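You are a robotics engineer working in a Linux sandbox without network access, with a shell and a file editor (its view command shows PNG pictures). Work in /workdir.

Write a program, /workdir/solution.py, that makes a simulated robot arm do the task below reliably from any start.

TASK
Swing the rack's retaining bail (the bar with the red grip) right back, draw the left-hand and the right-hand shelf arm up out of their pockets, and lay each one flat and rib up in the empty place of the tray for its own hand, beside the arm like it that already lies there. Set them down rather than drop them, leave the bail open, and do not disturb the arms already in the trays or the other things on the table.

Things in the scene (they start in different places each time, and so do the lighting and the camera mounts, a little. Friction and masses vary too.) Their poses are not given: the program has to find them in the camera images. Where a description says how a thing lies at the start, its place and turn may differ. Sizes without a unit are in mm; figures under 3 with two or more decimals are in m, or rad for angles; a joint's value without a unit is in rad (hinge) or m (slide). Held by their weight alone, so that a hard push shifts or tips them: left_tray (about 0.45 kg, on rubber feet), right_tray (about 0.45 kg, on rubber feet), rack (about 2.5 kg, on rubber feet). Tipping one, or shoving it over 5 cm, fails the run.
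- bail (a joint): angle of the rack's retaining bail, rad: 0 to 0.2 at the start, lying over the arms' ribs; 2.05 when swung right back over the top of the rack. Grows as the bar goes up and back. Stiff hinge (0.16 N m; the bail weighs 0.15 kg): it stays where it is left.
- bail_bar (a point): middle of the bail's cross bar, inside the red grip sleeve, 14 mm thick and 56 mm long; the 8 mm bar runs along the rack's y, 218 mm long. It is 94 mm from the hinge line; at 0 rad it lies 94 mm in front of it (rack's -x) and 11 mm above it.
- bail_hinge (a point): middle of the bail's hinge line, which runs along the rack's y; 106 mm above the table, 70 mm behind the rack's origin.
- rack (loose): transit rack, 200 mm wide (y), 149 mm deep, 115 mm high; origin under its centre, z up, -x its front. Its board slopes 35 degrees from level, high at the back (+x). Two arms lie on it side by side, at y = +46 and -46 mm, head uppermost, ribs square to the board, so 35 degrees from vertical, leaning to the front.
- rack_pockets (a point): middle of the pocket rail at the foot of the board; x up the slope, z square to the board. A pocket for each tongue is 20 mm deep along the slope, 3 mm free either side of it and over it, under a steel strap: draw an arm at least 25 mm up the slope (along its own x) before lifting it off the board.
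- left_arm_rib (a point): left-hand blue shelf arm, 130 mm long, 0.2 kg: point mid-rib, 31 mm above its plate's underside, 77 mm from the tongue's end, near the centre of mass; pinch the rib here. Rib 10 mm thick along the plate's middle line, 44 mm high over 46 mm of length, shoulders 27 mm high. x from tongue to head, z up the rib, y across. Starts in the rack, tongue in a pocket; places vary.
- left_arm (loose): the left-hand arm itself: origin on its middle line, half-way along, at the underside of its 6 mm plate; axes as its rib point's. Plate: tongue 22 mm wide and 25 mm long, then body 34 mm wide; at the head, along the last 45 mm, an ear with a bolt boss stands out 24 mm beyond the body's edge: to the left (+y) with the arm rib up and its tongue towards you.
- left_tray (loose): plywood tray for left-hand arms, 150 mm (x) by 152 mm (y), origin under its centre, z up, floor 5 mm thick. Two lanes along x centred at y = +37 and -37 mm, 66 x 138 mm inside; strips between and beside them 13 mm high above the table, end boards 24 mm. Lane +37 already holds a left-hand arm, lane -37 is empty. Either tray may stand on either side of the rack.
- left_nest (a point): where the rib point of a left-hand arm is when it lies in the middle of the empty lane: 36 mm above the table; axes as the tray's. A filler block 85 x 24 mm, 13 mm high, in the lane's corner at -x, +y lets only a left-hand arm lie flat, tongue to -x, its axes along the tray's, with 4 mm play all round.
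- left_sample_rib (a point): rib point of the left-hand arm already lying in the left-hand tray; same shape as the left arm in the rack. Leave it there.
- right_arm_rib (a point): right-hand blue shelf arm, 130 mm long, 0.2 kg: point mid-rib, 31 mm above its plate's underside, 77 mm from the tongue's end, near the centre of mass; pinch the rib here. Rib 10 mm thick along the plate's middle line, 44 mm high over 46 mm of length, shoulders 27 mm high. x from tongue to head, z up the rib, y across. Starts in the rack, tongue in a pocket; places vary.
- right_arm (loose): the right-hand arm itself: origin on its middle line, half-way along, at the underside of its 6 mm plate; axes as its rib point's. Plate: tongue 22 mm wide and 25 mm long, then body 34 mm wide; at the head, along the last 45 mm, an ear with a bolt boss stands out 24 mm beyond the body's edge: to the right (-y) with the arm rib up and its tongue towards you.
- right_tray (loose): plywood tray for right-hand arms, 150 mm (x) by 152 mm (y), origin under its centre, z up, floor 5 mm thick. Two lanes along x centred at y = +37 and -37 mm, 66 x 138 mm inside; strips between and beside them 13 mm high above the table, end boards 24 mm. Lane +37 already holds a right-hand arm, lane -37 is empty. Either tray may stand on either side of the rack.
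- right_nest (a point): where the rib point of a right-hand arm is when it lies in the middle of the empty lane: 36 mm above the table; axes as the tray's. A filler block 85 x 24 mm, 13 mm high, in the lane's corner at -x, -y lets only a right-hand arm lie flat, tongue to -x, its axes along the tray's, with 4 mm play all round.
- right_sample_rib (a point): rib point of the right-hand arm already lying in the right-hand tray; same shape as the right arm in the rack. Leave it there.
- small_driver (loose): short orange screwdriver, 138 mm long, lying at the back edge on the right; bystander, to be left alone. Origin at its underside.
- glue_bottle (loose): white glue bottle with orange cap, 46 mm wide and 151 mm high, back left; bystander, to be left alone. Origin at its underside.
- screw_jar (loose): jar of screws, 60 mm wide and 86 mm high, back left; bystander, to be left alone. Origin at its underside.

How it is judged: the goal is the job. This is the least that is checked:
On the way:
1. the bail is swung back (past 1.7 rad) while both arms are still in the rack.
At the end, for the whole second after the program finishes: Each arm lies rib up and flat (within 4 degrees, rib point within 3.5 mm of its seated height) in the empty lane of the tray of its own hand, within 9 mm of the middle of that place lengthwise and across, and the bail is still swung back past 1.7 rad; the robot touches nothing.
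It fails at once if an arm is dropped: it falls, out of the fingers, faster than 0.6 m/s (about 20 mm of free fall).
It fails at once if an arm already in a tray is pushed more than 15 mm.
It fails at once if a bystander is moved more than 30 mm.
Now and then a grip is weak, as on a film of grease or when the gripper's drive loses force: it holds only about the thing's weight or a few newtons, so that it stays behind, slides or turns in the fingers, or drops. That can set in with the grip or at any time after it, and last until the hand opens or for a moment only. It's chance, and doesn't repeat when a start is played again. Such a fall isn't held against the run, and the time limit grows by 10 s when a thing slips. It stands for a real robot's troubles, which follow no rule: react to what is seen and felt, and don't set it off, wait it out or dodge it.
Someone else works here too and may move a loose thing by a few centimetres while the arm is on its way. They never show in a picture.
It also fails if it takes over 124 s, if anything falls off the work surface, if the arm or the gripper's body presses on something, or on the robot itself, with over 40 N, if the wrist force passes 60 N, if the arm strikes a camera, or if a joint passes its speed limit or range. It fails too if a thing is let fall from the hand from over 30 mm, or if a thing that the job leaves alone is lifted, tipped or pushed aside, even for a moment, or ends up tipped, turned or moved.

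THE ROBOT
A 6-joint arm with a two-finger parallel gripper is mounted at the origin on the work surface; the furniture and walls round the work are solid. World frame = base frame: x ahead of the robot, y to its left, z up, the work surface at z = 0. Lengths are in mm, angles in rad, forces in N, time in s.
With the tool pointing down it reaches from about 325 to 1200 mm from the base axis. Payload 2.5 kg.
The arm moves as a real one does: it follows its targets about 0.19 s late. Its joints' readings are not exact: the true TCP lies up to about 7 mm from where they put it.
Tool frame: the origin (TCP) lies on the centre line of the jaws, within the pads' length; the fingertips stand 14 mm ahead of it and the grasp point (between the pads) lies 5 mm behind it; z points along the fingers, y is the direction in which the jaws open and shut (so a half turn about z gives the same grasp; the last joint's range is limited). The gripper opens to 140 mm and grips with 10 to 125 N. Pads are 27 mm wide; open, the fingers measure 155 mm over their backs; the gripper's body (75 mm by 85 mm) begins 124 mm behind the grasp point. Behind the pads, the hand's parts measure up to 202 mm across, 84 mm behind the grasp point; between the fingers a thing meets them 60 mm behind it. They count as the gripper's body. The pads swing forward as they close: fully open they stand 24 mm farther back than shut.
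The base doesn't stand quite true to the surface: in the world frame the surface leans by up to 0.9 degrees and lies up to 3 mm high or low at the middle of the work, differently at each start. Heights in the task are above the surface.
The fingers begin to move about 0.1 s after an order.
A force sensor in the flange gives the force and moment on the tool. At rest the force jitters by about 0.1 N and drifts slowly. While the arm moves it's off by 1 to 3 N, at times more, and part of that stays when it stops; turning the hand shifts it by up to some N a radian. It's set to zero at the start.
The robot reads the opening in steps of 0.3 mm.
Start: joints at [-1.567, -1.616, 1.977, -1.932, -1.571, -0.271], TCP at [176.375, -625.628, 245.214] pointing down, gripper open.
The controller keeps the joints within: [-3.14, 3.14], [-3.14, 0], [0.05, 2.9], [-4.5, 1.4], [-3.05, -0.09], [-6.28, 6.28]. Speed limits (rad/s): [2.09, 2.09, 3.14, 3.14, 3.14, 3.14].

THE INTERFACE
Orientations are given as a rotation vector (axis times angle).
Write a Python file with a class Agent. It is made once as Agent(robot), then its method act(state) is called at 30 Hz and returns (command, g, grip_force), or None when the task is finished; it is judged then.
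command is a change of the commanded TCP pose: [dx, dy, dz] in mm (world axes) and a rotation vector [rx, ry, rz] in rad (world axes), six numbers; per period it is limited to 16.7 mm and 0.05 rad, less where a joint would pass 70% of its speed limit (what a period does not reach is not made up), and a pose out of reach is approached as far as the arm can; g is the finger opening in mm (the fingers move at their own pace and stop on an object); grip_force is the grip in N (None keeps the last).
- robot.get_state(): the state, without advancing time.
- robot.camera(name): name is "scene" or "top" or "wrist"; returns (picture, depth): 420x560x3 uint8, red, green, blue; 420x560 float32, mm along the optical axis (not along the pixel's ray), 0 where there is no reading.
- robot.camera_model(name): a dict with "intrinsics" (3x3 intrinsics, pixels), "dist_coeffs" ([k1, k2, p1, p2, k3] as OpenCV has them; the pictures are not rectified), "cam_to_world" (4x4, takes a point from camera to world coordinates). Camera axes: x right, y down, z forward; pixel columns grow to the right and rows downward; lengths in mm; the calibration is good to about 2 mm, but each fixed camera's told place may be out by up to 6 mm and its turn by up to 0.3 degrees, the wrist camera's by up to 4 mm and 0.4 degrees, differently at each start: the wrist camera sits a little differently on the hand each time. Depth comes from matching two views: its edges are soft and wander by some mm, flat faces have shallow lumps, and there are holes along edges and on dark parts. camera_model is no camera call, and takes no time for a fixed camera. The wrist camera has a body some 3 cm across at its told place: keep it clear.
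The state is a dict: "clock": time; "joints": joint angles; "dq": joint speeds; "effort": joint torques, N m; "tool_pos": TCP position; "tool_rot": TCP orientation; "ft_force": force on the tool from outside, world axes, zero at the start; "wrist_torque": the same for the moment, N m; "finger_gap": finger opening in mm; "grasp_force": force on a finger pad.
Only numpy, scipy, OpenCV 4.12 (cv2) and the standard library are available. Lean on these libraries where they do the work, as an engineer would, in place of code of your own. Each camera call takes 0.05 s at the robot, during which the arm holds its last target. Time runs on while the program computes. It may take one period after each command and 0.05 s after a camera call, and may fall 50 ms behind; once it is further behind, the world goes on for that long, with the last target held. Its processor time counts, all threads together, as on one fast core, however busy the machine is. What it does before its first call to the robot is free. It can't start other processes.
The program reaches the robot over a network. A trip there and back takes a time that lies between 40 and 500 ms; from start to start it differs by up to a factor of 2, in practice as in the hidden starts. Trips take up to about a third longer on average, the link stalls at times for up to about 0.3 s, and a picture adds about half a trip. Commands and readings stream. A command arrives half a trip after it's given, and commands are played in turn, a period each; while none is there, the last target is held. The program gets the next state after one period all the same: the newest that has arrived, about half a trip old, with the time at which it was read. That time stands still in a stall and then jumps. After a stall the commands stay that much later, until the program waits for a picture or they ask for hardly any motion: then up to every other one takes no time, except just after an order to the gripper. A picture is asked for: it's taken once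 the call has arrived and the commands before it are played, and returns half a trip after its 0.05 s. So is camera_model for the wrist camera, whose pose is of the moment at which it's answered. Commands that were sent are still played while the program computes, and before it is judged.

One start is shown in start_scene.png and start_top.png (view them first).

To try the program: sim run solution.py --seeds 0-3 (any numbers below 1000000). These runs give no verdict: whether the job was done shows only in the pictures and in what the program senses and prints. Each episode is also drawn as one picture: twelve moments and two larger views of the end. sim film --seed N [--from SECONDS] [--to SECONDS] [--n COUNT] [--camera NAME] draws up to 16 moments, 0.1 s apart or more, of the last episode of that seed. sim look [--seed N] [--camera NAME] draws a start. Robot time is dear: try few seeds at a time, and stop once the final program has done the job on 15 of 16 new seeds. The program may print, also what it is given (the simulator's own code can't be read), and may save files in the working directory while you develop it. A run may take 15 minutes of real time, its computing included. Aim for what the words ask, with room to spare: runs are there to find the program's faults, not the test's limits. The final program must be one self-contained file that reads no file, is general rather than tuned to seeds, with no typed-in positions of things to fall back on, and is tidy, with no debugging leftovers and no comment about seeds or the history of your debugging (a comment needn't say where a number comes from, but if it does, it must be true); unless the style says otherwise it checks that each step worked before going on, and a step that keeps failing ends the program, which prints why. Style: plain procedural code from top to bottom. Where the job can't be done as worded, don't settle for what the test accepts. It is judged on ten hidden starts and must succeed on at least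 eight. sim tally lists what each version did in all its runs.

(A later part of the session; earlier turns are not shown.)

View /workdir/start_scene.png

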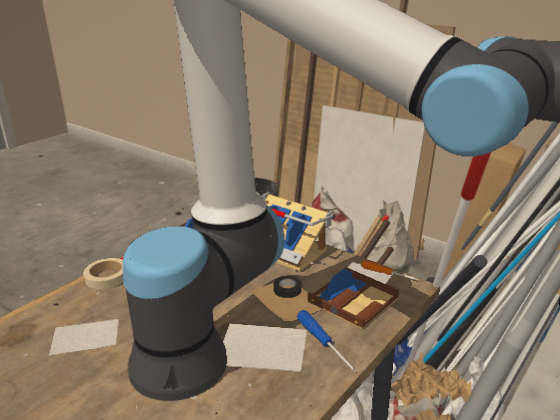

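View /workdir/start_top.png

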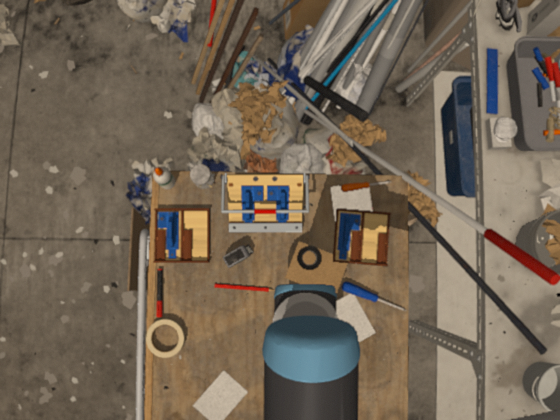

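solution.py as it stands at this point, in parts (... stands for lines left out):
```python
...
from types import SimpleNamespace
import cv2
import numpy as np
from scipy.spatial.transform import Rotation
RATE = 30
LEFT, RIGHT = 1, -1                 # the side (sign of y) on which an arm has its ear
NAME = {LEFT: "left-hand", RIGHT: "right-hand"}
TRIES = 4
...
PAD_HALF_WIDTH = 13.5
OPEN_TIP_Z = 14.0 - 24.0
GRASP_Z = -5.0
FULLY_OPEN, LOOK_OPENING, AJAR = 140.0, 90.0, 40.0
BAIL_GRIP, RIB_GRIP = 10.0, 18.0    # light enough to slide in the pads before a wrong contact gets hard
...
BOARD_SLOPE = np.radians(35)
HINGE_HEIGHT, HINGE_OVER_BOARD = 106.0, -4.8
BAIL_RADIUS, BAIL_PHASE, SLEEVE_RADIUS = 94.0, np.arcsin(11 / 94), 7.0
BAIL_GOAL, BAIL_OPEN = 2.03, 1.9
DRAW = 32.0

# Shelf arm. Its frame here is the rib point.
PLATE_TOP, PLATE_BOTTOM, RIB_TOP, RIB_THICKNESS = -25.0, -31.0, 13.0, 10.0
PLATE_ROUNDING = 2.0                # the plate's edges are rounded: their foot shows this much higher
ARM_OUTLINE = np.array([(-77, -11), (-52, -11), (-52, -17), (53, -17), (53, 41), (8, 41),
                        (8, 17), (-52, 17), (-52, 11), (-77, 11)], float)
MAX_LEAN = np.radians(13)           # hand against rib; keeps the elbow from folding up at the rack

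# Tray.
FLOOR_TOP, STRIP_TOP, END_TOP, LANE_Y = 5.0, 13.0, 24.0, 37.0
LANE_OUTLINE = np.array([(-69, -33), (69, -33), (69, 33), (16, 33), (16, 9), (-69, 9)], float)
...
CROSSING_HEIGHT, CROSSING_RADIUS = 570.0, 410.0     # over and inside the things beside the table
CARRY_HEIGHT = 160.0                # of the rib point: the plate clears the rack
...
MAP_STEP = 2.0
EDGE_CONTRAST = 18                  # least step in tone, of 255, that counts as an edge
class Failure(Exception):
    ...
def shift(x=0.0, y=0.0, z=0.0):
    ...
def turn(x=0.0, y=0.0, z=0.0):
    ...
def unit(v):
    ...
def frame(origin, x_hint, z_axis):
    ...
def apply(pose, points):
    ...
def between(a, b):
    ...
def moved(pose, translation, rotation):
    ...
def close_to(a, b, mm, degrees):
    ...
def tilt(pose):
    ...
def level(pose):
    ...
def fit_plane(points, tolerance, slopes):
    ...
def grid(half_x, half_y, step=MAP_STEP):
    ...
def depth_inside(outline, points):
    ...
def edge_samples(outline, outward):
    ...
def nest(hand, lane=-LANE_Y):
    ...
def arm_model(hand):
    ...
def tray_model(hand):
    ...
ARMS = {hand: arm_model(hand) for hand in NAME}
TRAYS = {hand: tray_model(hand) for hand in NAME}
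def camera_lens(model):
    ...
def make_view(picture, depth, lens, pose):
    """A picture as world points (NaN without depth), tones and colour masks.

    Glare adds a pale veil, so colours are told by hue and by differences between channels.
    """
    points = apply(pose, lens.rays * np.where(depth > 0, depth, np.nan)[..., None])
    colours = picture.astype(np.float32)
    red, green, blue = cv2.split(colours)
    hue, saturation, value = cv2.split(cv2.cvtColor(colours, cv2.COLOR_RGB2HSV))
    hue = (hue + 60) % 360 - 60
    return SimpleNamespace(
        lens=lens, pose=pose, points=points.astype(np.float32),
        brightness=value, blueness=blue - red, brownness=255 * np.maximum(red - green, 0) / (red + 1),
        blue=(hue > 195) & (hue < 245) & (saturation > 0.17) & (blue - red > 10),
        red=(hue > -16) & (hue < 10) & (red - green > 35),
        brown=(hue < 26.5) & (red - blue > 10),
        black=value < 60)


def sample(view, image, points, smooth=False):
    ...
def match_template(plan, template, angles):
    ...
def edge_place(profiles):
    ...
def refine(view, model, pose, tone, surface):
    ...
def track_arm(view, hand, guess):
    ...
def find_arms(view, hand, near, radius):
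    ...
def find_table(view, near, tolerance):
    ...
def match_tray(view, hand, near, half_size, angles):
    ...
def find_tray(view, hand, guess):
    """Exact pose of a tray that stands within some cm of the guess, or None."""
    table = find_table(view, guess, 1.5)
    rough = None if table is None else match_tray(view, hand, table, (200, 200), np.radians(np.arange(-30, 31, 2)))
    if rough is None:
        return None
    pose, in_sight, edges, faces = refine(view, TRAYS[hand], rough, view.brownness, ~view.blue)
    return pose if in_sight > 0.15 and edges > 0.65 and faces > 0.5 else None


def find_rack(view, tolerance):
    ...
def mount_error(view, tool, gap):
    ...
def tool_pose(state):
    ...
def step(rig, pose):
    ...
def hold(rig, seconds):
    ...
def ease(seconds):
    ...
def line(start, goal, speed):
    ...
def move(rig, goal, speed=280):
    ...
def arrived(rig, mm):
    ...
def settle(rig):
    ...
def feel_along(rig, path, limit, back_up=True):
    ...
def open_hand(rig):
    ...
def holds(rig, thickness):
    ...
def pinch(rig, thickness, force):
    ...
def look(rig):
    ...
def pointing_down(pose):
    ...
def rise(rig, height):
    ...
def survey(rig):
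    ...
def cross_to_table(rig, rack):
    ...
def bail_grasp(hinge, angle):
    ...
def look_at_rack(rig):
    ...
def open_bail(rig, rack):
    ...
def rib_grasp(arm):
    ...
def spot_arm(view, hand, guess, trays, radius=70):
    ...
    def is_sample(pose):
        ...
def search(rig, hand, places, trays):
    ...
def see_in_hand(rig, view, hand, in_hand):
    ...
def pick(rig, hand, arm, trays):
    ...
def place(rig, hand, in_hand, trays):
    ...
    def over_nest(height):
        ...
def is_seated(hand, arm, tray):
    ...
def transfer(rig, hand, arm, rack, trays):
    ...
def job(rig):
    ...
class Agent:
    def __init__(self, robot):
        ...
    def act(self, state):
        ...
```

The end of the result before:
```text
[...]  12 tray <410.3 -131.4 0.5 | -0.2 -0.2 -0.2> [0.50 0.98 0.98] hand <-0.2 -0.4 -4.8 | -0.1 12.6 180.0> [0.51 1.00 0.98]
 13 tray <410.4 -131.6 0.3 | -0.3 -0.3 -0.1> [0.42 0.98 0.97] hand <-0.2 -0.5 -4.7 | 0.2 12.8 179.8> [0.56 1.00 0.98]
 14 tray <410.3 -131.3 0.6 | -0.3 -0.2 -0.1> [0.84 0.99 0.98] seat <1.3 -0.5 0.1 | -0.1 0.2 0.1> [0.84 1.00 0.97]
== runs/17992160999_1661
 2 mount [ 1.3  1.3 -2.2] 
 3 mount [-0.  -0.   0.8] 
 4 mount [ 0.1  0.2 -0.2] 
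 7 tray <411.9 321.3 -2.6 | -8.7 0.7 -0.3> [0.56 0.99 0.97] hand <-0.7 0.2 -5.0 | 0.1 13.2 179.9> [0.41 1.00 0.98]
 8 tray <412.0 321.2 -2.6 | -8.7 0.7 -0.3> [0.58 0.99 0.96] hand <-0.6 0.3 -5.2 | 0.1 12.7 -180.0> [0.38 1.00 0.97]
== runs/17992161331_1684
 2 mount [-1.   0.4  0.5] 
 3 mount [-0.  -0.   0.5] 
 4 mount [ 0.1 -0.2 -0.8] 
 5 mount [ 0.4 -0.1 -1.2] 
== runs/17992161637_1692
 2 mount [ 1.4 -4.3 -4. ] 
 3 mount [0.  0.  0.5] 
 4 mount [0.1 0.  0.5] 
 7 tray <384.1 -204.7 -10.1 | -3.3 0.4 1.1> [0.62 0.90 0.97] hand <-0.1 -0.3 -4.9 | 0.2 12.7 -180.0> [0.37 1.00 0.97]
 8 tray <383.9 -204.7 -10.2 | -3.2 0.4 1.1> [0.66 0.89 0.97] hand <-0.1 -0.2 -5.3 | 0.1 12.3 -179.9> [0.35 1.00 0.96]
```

```bash
cd /workdir; python3 - <<'E'
s=open('solution.py').read()
def rep(a,b):
    global s
    assert s.count(a)==1,a
    s=s.replace(a,b)
rep("""    pose, in_sight, edges, faces = refine(view, TRAYS[hand], rough, view.brownness, ~view.blue)
""","""    # Level out all that is less brown than bare wood, so that only the strips have edges.
    bare = ~(view.blue | view.brown | view.black) & (np.linalg.norm(view.points - rough[:3, 3], axis=2) < 110)
    tone = np.maximum(view.brownness, np.percentile(view.brownness[bare], 70))
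    pose, in_sight, edges, faces = refine(view, TRAYS[hand], rough, tone, ~view.blue)
""")
rep("255 * np.maximum(red - green, 0) / (red + 1)","255 * (red - green) / (red + 1)")
rep("PLATE_ROUNDING = 2.0","PLATE_ROUNDING = 3.0")
open('solution.py','w').write(s)
E
cd dev; OMP_NUM_THREADS=1 python3 replay.py 0 | grep -e tray -e == | cut -c1-120
```

```bash
cd /workdir/dev; grep -v -e match_tray runs/17992159847_1606/log.txt | sed -n '/ 5[0-9]\.[0-9][0-9] /,$p' | awk '!/refine/ || $(NF-1)>0.6'| head -50; grep -e find_rack -e VIEW runs/17992159847_1606/log.txt | head -9;  grep -e match_tray -e peakF runs/17992159842_1607/log.txt
```

```text
== runs/17992154172_1357
 15 tray <417.8 329.8 -1.7 | -5.5 0.9 -0.4> [0.54 0.90 0.95] hand <0.6 -0.2 -5.0 | -0.2 13.1 179.8> [0.44 1.00 0.96]
 16 tray <417.9 329.4 -1.5 | -5.6 1.1 -0.3> [0.51 0.87 0.94] hand <0.7 -0.1 -5.4 | 0.1 12.7 180.0> [0.57 1.00 0.98]
 17 tray <417.5 329.8 -1.6 | -5.6 1.1 -0.5> [0.85 0.92 0.97] seat <1.6 -0.4 0.1 | 0.4 -0.2 0.3> [0.84 1.00 0.97]
 20 tray <408.8 -193.0 0.1 | -0.8 0.8 0.3> [0.49 0.98 0.98] hand <0.4 0.2 -5.1 | -0.5 13.0 -179.9> [0.53 1.00 0.98]
 21 tray <408.8 -193.2 0.2 | -0.9 0.9 0.3> [0.45 0.98 0.98] hand <0.5 0.2 -5.2 | -0.3 12.7 -179.8> [0.57 1.00 0.96]
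 22 tray <408.6 -192.9 0.2 | -0.9 1.0 0.2> [0.85 0.99 0.98] seat <1.4 -0.5 0.2 | 0.1 -0.1 0.2> [0.84 1.00 0.96]
== runs/17992157800_1472
 7 tray <401.2 324.7 -1.7 | 1.5 0.4 0.4> [0.49 0.84 0.95] hand <0.6 0.2 -5.9 | 0.3 12.3 -179.8> [0.43 1.00 0.98]
 8 tray <401.2 324.6 -1.6 | 1.4 0.4 0.5> [0.51 0.88 0.95] hand <0.5 0.1 -5.9 | 0.2 12.5 179.8> [0.56 1.00 0.98]
 9 tray <400.6 325.0 -1.7 | 1.4 0.6 0.5> [0.87 0.98 0.95] seat <0.9 -0.3 0.3 | 0.1 -0.2 -0.1> [0.84 1.00 0.96]
 12 tray <406.5 -183.6 -7.9 | -2.6 0.3 1.1> [0.44 0.94 0.98] hand <0.6 0.1 -5.6 | 0.5 13.1 180.0> [0.56 1.00 0.97]
 13 tray <406.5 -183.7 -7.7 | -2.6 0.3 0.9> [0.46 0.94 0.97] hand <0.5 0.3 -5.7 | 0.3 13.0 -179.8> [0.57 1.00 0.99]
 14 tray <406.3 -183.4 -7.9 | -2.7 0.4 1.1> [0.84 1.00 0.97] seat <1.1 -0.5 0.3 | 0.0 -0.0 0.4> [0.84 1.00 0.96]
== runs/17992157800_1473
 7 tray <395.6 -185.8 -0.7 | -3.3 0.8 0.6> [0.54 0.95 0.97] hand <0.3 -0.3 -5.1 | -0.1 13.3 179.9> [0.44 1.00 0.96]
 8 tray <395.7 -186.0 -0.7 | -3.3 0.8 0.6> [0.52 0.95 0.96] hand <0.3 -0.1 -5.1 | 0.1 13.2 -179.9> [0.57 1.00 0.98]
 9 tray <395.1 -185.6 -0.8 | -3.4 1.0 0.6> [0.87 0.97 0.98] seat <1.4 -0.3 0.3 | 0.4 -0.0 -0.0> [0.84 1.00 0.96]
 12 tray <365.5 285.0 0.6 | 5.1 1.1 0.3> [0.46 0.95 0.98] hand <0.6 -0.2 -5.4 | -0.2 12.9 179.8> [0.56 1.00 0.98]
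 13 tray <365.8 284.6 0.8 | 5.0 1.1 0.2> [0.43 0.97 0.98] hand <0.6 -0.1 -5.4 | -0.1 12.7 -180.0> [0.57 1.00 0.97]
 14 tray <365.1 285.0 0.8 | 5.0 1.3 0.2> [0.84 1.00 0.98] seat <1.4 0.0 0.1 | -0.2 -0.2 -0.2> [0.84 1.00 0.96]
== runs/17992157800_1476
 7 tray <370.4 279.5 -1.1 | 4.8 0.2 0.6> [0.49 0.98 0.98] hand <0.2 0.0 -4.8 | -0.3 13.1 179.6> [0.42 1.00 0.97]
 8 tray <370.6 279.4 -1.2 | 4.8 0.1 0.7> [0.52 0.98 0.96] hand <0.2 0.2 -4.7 | -0.1 13.0 179.9> [0.57 1.00 0.98]
 9 tray <370.0 279.5 -1.2 | 4.7 0.3 0.5> [0.86 0.98 0.98] seat <1.2 -0.4 0.2 | 0.3 -0.1 0.0> [0.83 1.00 0.96]
 12 tray <401.5 -186.6 -6.6 | -4.0 0.1 1.0> [0.47 0.99 0.98] hand <-0.7 0.1 -3.9 | -0.5 12.5 179.7> [0.51 1.00 0.98]
 13 tray <401.6 -186.6 -6.6 | -4.0 0.1 1.0> [0.44 0.98 0.98] hand <-0.5 0.1 -4.0 | -0.3 12.4 179.5> [0.49 1.00 0.98]
 14 tray <401.9 -186.6 -6.7 | -4.1 -0.1 1.0> [0.44 0.96 0.99] hand <-0.6 0.2 -4.0 | -0.3 12.5 179.8> [0.57 1.00 0.98]
== runs/17992159842_1607
 7 tray <419.0 -197.2 -4.7 | -6.6 -0.1 -0.2> [0.61 0.99 0.98] hand <-0.4 -0.1 -4.7 | 0.0 13.1 179.7> [0.41 1.00 0.98]
 8 tray <419.0 -197.1 -4.8 | -6.7 -0.1 -0.3> [0.54 0.99 0.99] hand <-0.4 -0.2 -4.7 | -0.0 13.1 179.5> [0.42 1.00 0.98]
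 9 tray <419.0 -197.1 -4.9 | -6.6 -0.1 -0.2> [0.53 0.98 0.97] hand <-0.6 0.0 -4.5 | 0.3 13.3 179.8> [0.55 1.00 0.98]
 13 tray <396.8 331.2 -7.9 | -0.4 0.2 -1.0> [0.54 0.99 0.97] hand <-0.1 0.1 -4.9 | -0.1 12.9 -179.9> [0.55 1.00 0.99]
 14 tray <397.1 331.2 -8.0 | -0.4 0.0 -1.1> [0.46 0.98 0.95] hand <-0.1 -0.0 -4.8 | -0.1 12.9 179.8> [0.57 1.00 0.98]
 15 tray <396.9 331.2 -8.3 | -0.4 0.1 -1.0> [0.44 0.94 0.97] hand <-0.1 0.1 -4.9 | -0.2 12.9 -180.0> [0.57 1.00 0.98]
== runs/17992159844_1609
 7 tray <404.6 -157.2 -0.7 | 6.0 0.5 0.0> [0.52 0.78 0.98] hand <-0.6 0.1 -5.1 | 0.2 12.7 -179.8> [0.40 1.00 0.96]
 8 tray <404.7 -157.2 -0.7 | 6.0 0.6 -0.0> [0.57 0.75 0.98] hand <-0.8 0.1 -4.9 | 0.2 13.0 -179.7> [0.38 1.00 0.97]
== runs/17992159846_1603
 7 tray <410.8 -196.4 -3.4 | -2.9 0.6 -0.0> [0.57 0.97 0.98] hand <-0.2 -0.2 -4.6 | 0.2 13.1 179.6> [0.39 1.00 0.97]
 8 tray <410.9 -196.5 -3.3 | -2.9 0.6 -0.0> [0.60 0.99 0.98] hand <-0.1 -0.2 -4.7 | 0.2 13.0 179.7> [0.38 1.00 0.98]
 12 tray <411.0 -196.4 -3.6 | -2.9 0.5 0.1> [0.51 0.98 0.99] hand <-0.4 -0.0 -4.4 | 0.6 13.5 179.9> [0.57 1.00 0.98]
 16 tray <388.0 335.1 -4.3 | -4.7 0.8 -0.7> [0.52 0.98 0.86] hand <0.0 0.2 -4.6 | -0.2 13.0 179.8> [0.53 1.00 0.98]
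 17 tray <388.1 334.8 -4.2 | -4.6 0.8 -0.7> [0.54 0.98 0.86] hand <0.1 0.2 -4.7 | 0.0 13.0 179.9> [0.54 1.00 0.97]
== runs/17992159847_1606
 7 tray <392.2 309.0 -0.4 | 4.8 1.0 0.5> [0.50 0.98 0.98] hand <-0.2 -0.3 -5.2 | 0.0 12.8 179.5> [0.40 1.00 0.98]
 8 tray <392.3 309.1 -0.2 | 4.8 1.0 0.5> [0.52 0.98 0.98] hand <-0.3 -0.3 -4.8 | 0.1 13.1 179.6> [0.44 1.00 0.98]
 9 tray <392.2 308.7 -0.3 | 4.9 1.1 0.5> [0.51 0.98 0.98] hand <-0.2 -0.1 -5.1 | 0.3 12.7 179.8> [0.56 1.00 0.98]
 16 tray <391.4 -181.9 -3.0 | -3.3 0.8 0.8> [0.46 0.98 0.98] hand <0.1 -0.1 -4.9 | -0.4 13.0 180.0> [0.53 1.00 0.98]
 17 tray <391.3 -182.1 -3.1 | -3.3 0.8 0.8> [0.44 0.97 0.98] hand <0.2 0.1 -5.0 | -0.1 12.7 -179.7> [0.57 1.00 0.98]
 18 tray <391.1 -181.7 -3.0 | -3.3 0.9 0.8> [0.85 0.99 0.98] seat <0.5 0.1 0.1 | 0.1 -0.1 -0.4> [0.84 1.00 0.96]
== runs/17992160783_1640
 7 tray <420.0 324.6 -3.0 | -7.0 -0.1 -0.6> [0.56 0.97 0.97] hand <-0.0 -0.4 -4.6 | 0.2 12.7 -179.8> [0.39 1.00 0.97]
 8 tray <420.2 324.1 -3.2 | -6.9 -0.2 -0.5> [0.52 0.98 0.96] hand <-0.2 -0.2 -4.4 | 0.7 13.0 -179.6> [0.56 1.00 0.98]
 9 tray <420.0 324.5 -3.1 | -7.0 -0.1 -0.6> [0.86 0.97 0.97] seat <1.2 -0.5 0.2 | 0.4 -0.1 0.4> [0.84 1.00 0.96]
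 12 tray <410.4 -131.7 0.6 | -0.2 -0.3 -0.1> [0.51 0.98 0.98] hand <0.1 -0.3 -4.9 | -0.1 12.7 -179.9> [0.51 1.00 0.99]
 13 tray <410.5 -131.9 0.3 | -0.2 -0.4 -0.1> [0.45 0.98 0.98] hand <0.1 -0.4 -4.8 | 0.2 12.8 179.9> [0.56 1.00 0.97]
 14 tray <410.3 -131.5 0.6 | -0.3 -0.2 -0.1> [0.84 0.99 0.99] seat <1.3 -0.3 0.1 | -0.1 0.2 0.1> [0.84 1.00 0.97]
== runs/17992160999_1661
 7 tray <412.0 321.3 -2.6 | -8.6 0.7 -0.3> [0.56 0.99 0.97] hand <-0.4 0.4 -5.1 | 0.0 13.0 -179.9> [0.41 1.00 0.98]
 8 tray <412.1 321.2 -2.6 | -8.6 0.7 -0.3> [0.58 0.99 0.95] hand <-0.3 0.3 -5.3 | 0.0 12.8 179.9> [0.38 1.00 0.98]
== runs/17992161331_1684
== runs/17992161637_1692
 7 tray <384.1 -205.3 -10.0 | -3.4 0.5 1.1> [0.60 0.84 0.96] hand <0.2 -0.2 -5.0 | 0.2 12.8 -179.9> [0.38 1.00 0.96]
 8 tray <384.0 -205.2 -10.1 | -3.4 0.5 1.0> [0.66 0.80 0.97] hand <0.2 -0.2 -5.2 | 0.2 12.6 -179.9> [0.35 1.00 0.97]
```

```text
 51.12 VIEW 10 <407.7 260.8 100.7 | 5.1 13.7 -179.1> dq 0.0018
 51.12     refine <409.2 261.1 35.2 | 5.1 1.0 0.7> 0.84 1.00 0.96
 51.12     refine <391.9 309.3 -0.3 | 4.7 1.0 0.5> 0.87 0.98 0.98
 51.12 is_seated True <0.6 -0.1 0.2 | 0.3 -0.0 0.2>
 54.46 VIEW 11 <441.9 132.1 152.1 | -8.2 -21.3 -179.3> dq 0.0018
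 54.46     refine <464.3 129.0 89.7 | -8.1 -34.1 1.1> 0.88 0.99 0.97
 57.42 feel_along -> False peakF [ 1.2  1.1 -0.3] gap 40.0 gf 0.0 q3 2.67 z 85.43
 58.55 pinch -> True peakF [-8.5  1.1  8.5] gap 9.5 gf 14.3 q3 2.67 z 85.11
 60.72 feel_along -> False peakF [-0.6  0.1 -3.2] gap 9.3 gf 13.6 q3 2.67 z 103.35
 61.84 VIEW 12 <491.7 125.2 103.4 | -7.8 -21.1 -179.0> dq 0.0015
 61.84     refine <464.4 128.9 90.8 | -7.8 -33.7 1.3> 0.40 1.00 0.97
 61.84     see_in_hand <-30.2 0.1 2.0 | -0.2 12.6 -179.6>
 63.08 open_hand -> None peakF [ 1.4 -0.4  0.8] gap 35.8 gf 0.0 q3 2.61 z 103.65
 63.67 pick -> None peakF [-7.8  2.   8.5] gap 40.0 gf 0.0 q3 2.67 z 103.67
 65.64 VIEW 13 <470.3 127.1 159.6 | -7.8 -21.1 -179.0> dq 0.0008
 65.64     refine <464.5 129.1 89.9 | -8.1 -34.1 1.0> 0.88 1.00 0.97
 65.64 is_seated False <37.2 336.7 52.5 | -4.1 -34.1 1.0>
 67.58 VIEW 14 <441.2 131.3 150.6 | -7.9 -21.1 -179.2> dq 0.0016
 67.58     refine <464.4 129.0 89.8 | -7.9 -34.1 0.6> 0.88 0.99 0.96
 70.72 feel_along -> False peakF [-0.9  0.2  1.5] gap 40.0 gf 0.0 q3 2.66 z 85.42
 71.76 pinch -> True peakF [-7.4 -2.1  9.3] gap 9.3 gf 19.1 q3 2.66 z 85.24
 73.92 feel_along -> False peakF [ 5.  -0.4 -7.5] gap 9.3 gf 18.4 q3 2.66 z 103.42
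 75.08 VIEW 15 <491.8 125.3 103.5 | -7.7 -21.0 -179.4> dq 0.0008
 75.08     refine <490.1 125.4 108.5 | -7.7 -33.5 0.6> 0.56 1.00 0.96
 75.08     see_in_hand <0.2 0.1 -5.2 | -0.2 12.5 -180.0>
 76.07 pick -> <0.2 0.1 -5.2 | -0.2 12.5 -180.0> peakF [-7.4 -1.9  9.1] gap 9.3 gf 18.4 q3 2.66 z 112.32
 80.47 VIEW 16 <402.7 -203.9 94.2 | -4.1 12.5 179.9> dq 0.0006
 80.47     refine <403.8 -204.0 99.0 | -4.0 -0.4 0.1> 0.53 0.98 0.98
 80.47     see_in_hand <0.1 0.1 -5.0 | -0.1 13.0 -179.9>
 80.47     refine <391.2 -181.7 -3.0 | -3.3 0.8 0.8> 0.50 0.98 0.98
 82.58 VIEW 17 <401.1 -208.0 53.6 | -3.3 13.8 -179.3> dq 0.0011
 82.58     refine <402.4 -208.3 58.5 | -3.5 1.1 1.2> 0.58 0.98 0.98
 82.58     see_in_hand <0.1 0.2 -5.1 | 0.1 12.7 -179.4>
 82.58     refine <391.1 -181.9 -3.1 | -3.4 0.8 0.8> 0.46 0.98 0.98
 85.21 feel_along -> False peakF [ 0.8 -0.5  0.9] gap 9.3 gf 18.4 q3 2.40 z 29.51
 87.30 feel_along -> True peakF [0.4 0.2 2.7] gap 9.3 gf 18.6 q3 2.40 z 27.97
 88.04 open_hand -> None peakF [-1.4  1.3  6.6] gap 35.8 gf 0.0 q3 2.40 z 27.96
 88.79 place -> True peakF [-1.2  0.8  9.7] gap 40.0 gf 0.0 q3 2.51 z 32.86
 90.50 VIEW 18 <400.7 -207.7 98.0 | -3.2 13.5 -179.8> dq 0.0016
 90.50     refine <402.6 -207.9 32.6 | -3.2 0.8 0.6> 0.84 1.00 0.95
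 90.50     refine <391.0 -181.6 -3.0 | -3.4 0.8 0.8> 0.85 0.99 0.98
 90.50 is_seated True <0.6 -0.1 0.2 | 0.2 -0.0 -0.3>
  0.00 VIEW 1 <176.4 -625.6 245.2 | -74.3 0.0 -180.0> dq 0.0006
  0.00     find_rack <548.0 74.7 107.4 | -10.0 0.6 0.8> -0.01 99.34
  9.26 VIEW 2 <456.6 89.6 185.7 | -100.0 0.8 179.4> dq 0.0010
  9.26 VIEW 3 <456.6 89.6 185.7 | -100.0 0.8 179.4> dq 0.0010
  9.26     find_rack <539.2 72.9 102.3 | -8.1 0.8 0.3> 0.11 93.38
 24.39 VIEW 4 <496.7 78.2 253.0 | -8.1 0.8 -179.7> dq 0.0018
 24.39     find_rack <539.1 73.3 102.4 | -8.1 1.0 0.5> 2.02 93.87
 27.28 VIEW 5 <429.8 41.0 151.6 | -8.1 -20.8 -179.1> dq 0.0014
 34.98 VIEW 6 <480.0 34.4 103.5 | -8.3 -21.0 -178.9> dq 0.0025
  0.00     match_tray <412.1 -195.6 0.7 | -2.8 0.0 0.0>
  0.00     match_tray <388.0 332.2 0.7 | 3.2 0.0 0.0>
 12.72 feel_along -> False peakF [-0.5  1.1  1.3] gap 40.0 gf 0.0 q3 2.44 z 108.88
 13.68 pinch -> True peakF [ 1.4  0.3 -2.9] gap 13.2 gf 13.6 q3 2.44 z 108.56
 18.23 feel_along -> False peakF [-7.5  4.9  7.1] gap 13.2 gf 11.0 q3 2.44 z 174.24
 18.96 open_hand -> None peakF [ 1.9 -4.3 -1.3] gap 37.6 gf 0.0 q3 2.15 z 174.20
 23.47 open_bail -> <538.0 90.0 100.4 | -2.8 0.1 -0.6> 2.03 93.58 ns peakF [-6.1  6.5  5.7] gap 139.9 gf 0.0 q3 2.44 z 249.83
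 29.08 feel_along -> False peakF [-1.1  0.5  1. ] gap 40.0 gf 0.0 q3 2.72 z 82.78
 30.05 pinch -> True peakF [-4.6 -0.2  4.9] gap 9.3 gf 19.9 q3 2.72 z 82.53
 32.17 feel_along -> False peakF [ 4.3  0.5 -7.1] gap 9.3 gf 19.4 q3 2.72 z 101.16
 34.19 pick -> <-0.2 0.0 -4.9 | 0.2 12.8 179.6> peakF [-6.6 -0.2  5.7] gap 9.3 gf 19.4 q3 2.72 z 110.06
 38.38     match_tray <419.9 -200.0 0.7 | -6.8 0.0 0.0>
 40.12     match_tray <420.6 -199.2 -4.8 | -6.7 0.0 0.0>
 42.12     match_tray <420.6 -199.2 -4.9 | -6.7 0.0 0.0>
 44.67 feel_along -> False peakF [-1.   0.3  1. ] gap 9.3 gf 19.4 q3 2.33 z 28.80
 47.17 feel_along -> True peakF [-0.1  0.3  2.4] gap 9.3 gf 19.7 q3 2.33 z 26.96
 47.96 open_hand -> None peakF [-1.1  1.   5.7] gap 37.6 gf 0.0 q3 2.33 z 26.92
 48.72 place -> True peakF [1.7 1.5 8.7] gap 40.0 gf 0.0 q3 2.57 z 33.84
 50.42     match_tray <420.5 -199.1 -4.9 | -6.6 0.0 0.0>
 57.92 feel_along -> False peakF [-0.  -0.3  1.2] gap 40.0 gf 0.0 q3 2.68 z 81.97
 58.86 pinch -> True peakF [-8.6  8.  12.1] gap 9.3 gf 19.4 q3 2.68 z 81.70
 61.00 feel_along -> False peakF [ 5.8 -0.2 -9.3] gap 9.3 gf 18.6 q3 2.68 z 100.21
 63.02 pick -> <-0.1 0.1 -4.8 | -0.1 13.0 179.7> peakF [-10.    8.7  13.1] gap 9.3 gf 18.6 q3 2.68 z 114.76
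 66.28     match_tray <400.2 328.9 0.7 | -0.8 0.0 0.0>
 68.03     match_tray <398.7 329.3 -8.0 | -0.4 0.0 0.0>
 69.97     match_tray <398.8 329.4 -8.0 | -0.5 0.0 0.0>
 72.48 feel_along -> False peakF [-1.3  0.7 -0.2] gap 9.3 gf 18.6 q3 2.31 z 25.38
 74.10 feel_along -> True peakF [-0.2 -0.9  3.1] gap 9.3 gf 18.9 q3 2.31 z 24.20
 74.75 open_hand -> None peakF [-1.6 -0.9  4.9] gap 37.6 gf 0.0 q3 2.31 z 24.21
 75.43 place -> True peakF [ 0.8 -0.3  9.1] gap 40.0 gf 0.0 q3 2.48 z 27.69
 76.99     match_tray <396.8 331.4 -8.2 | -0.4 0.0 0.0>
```

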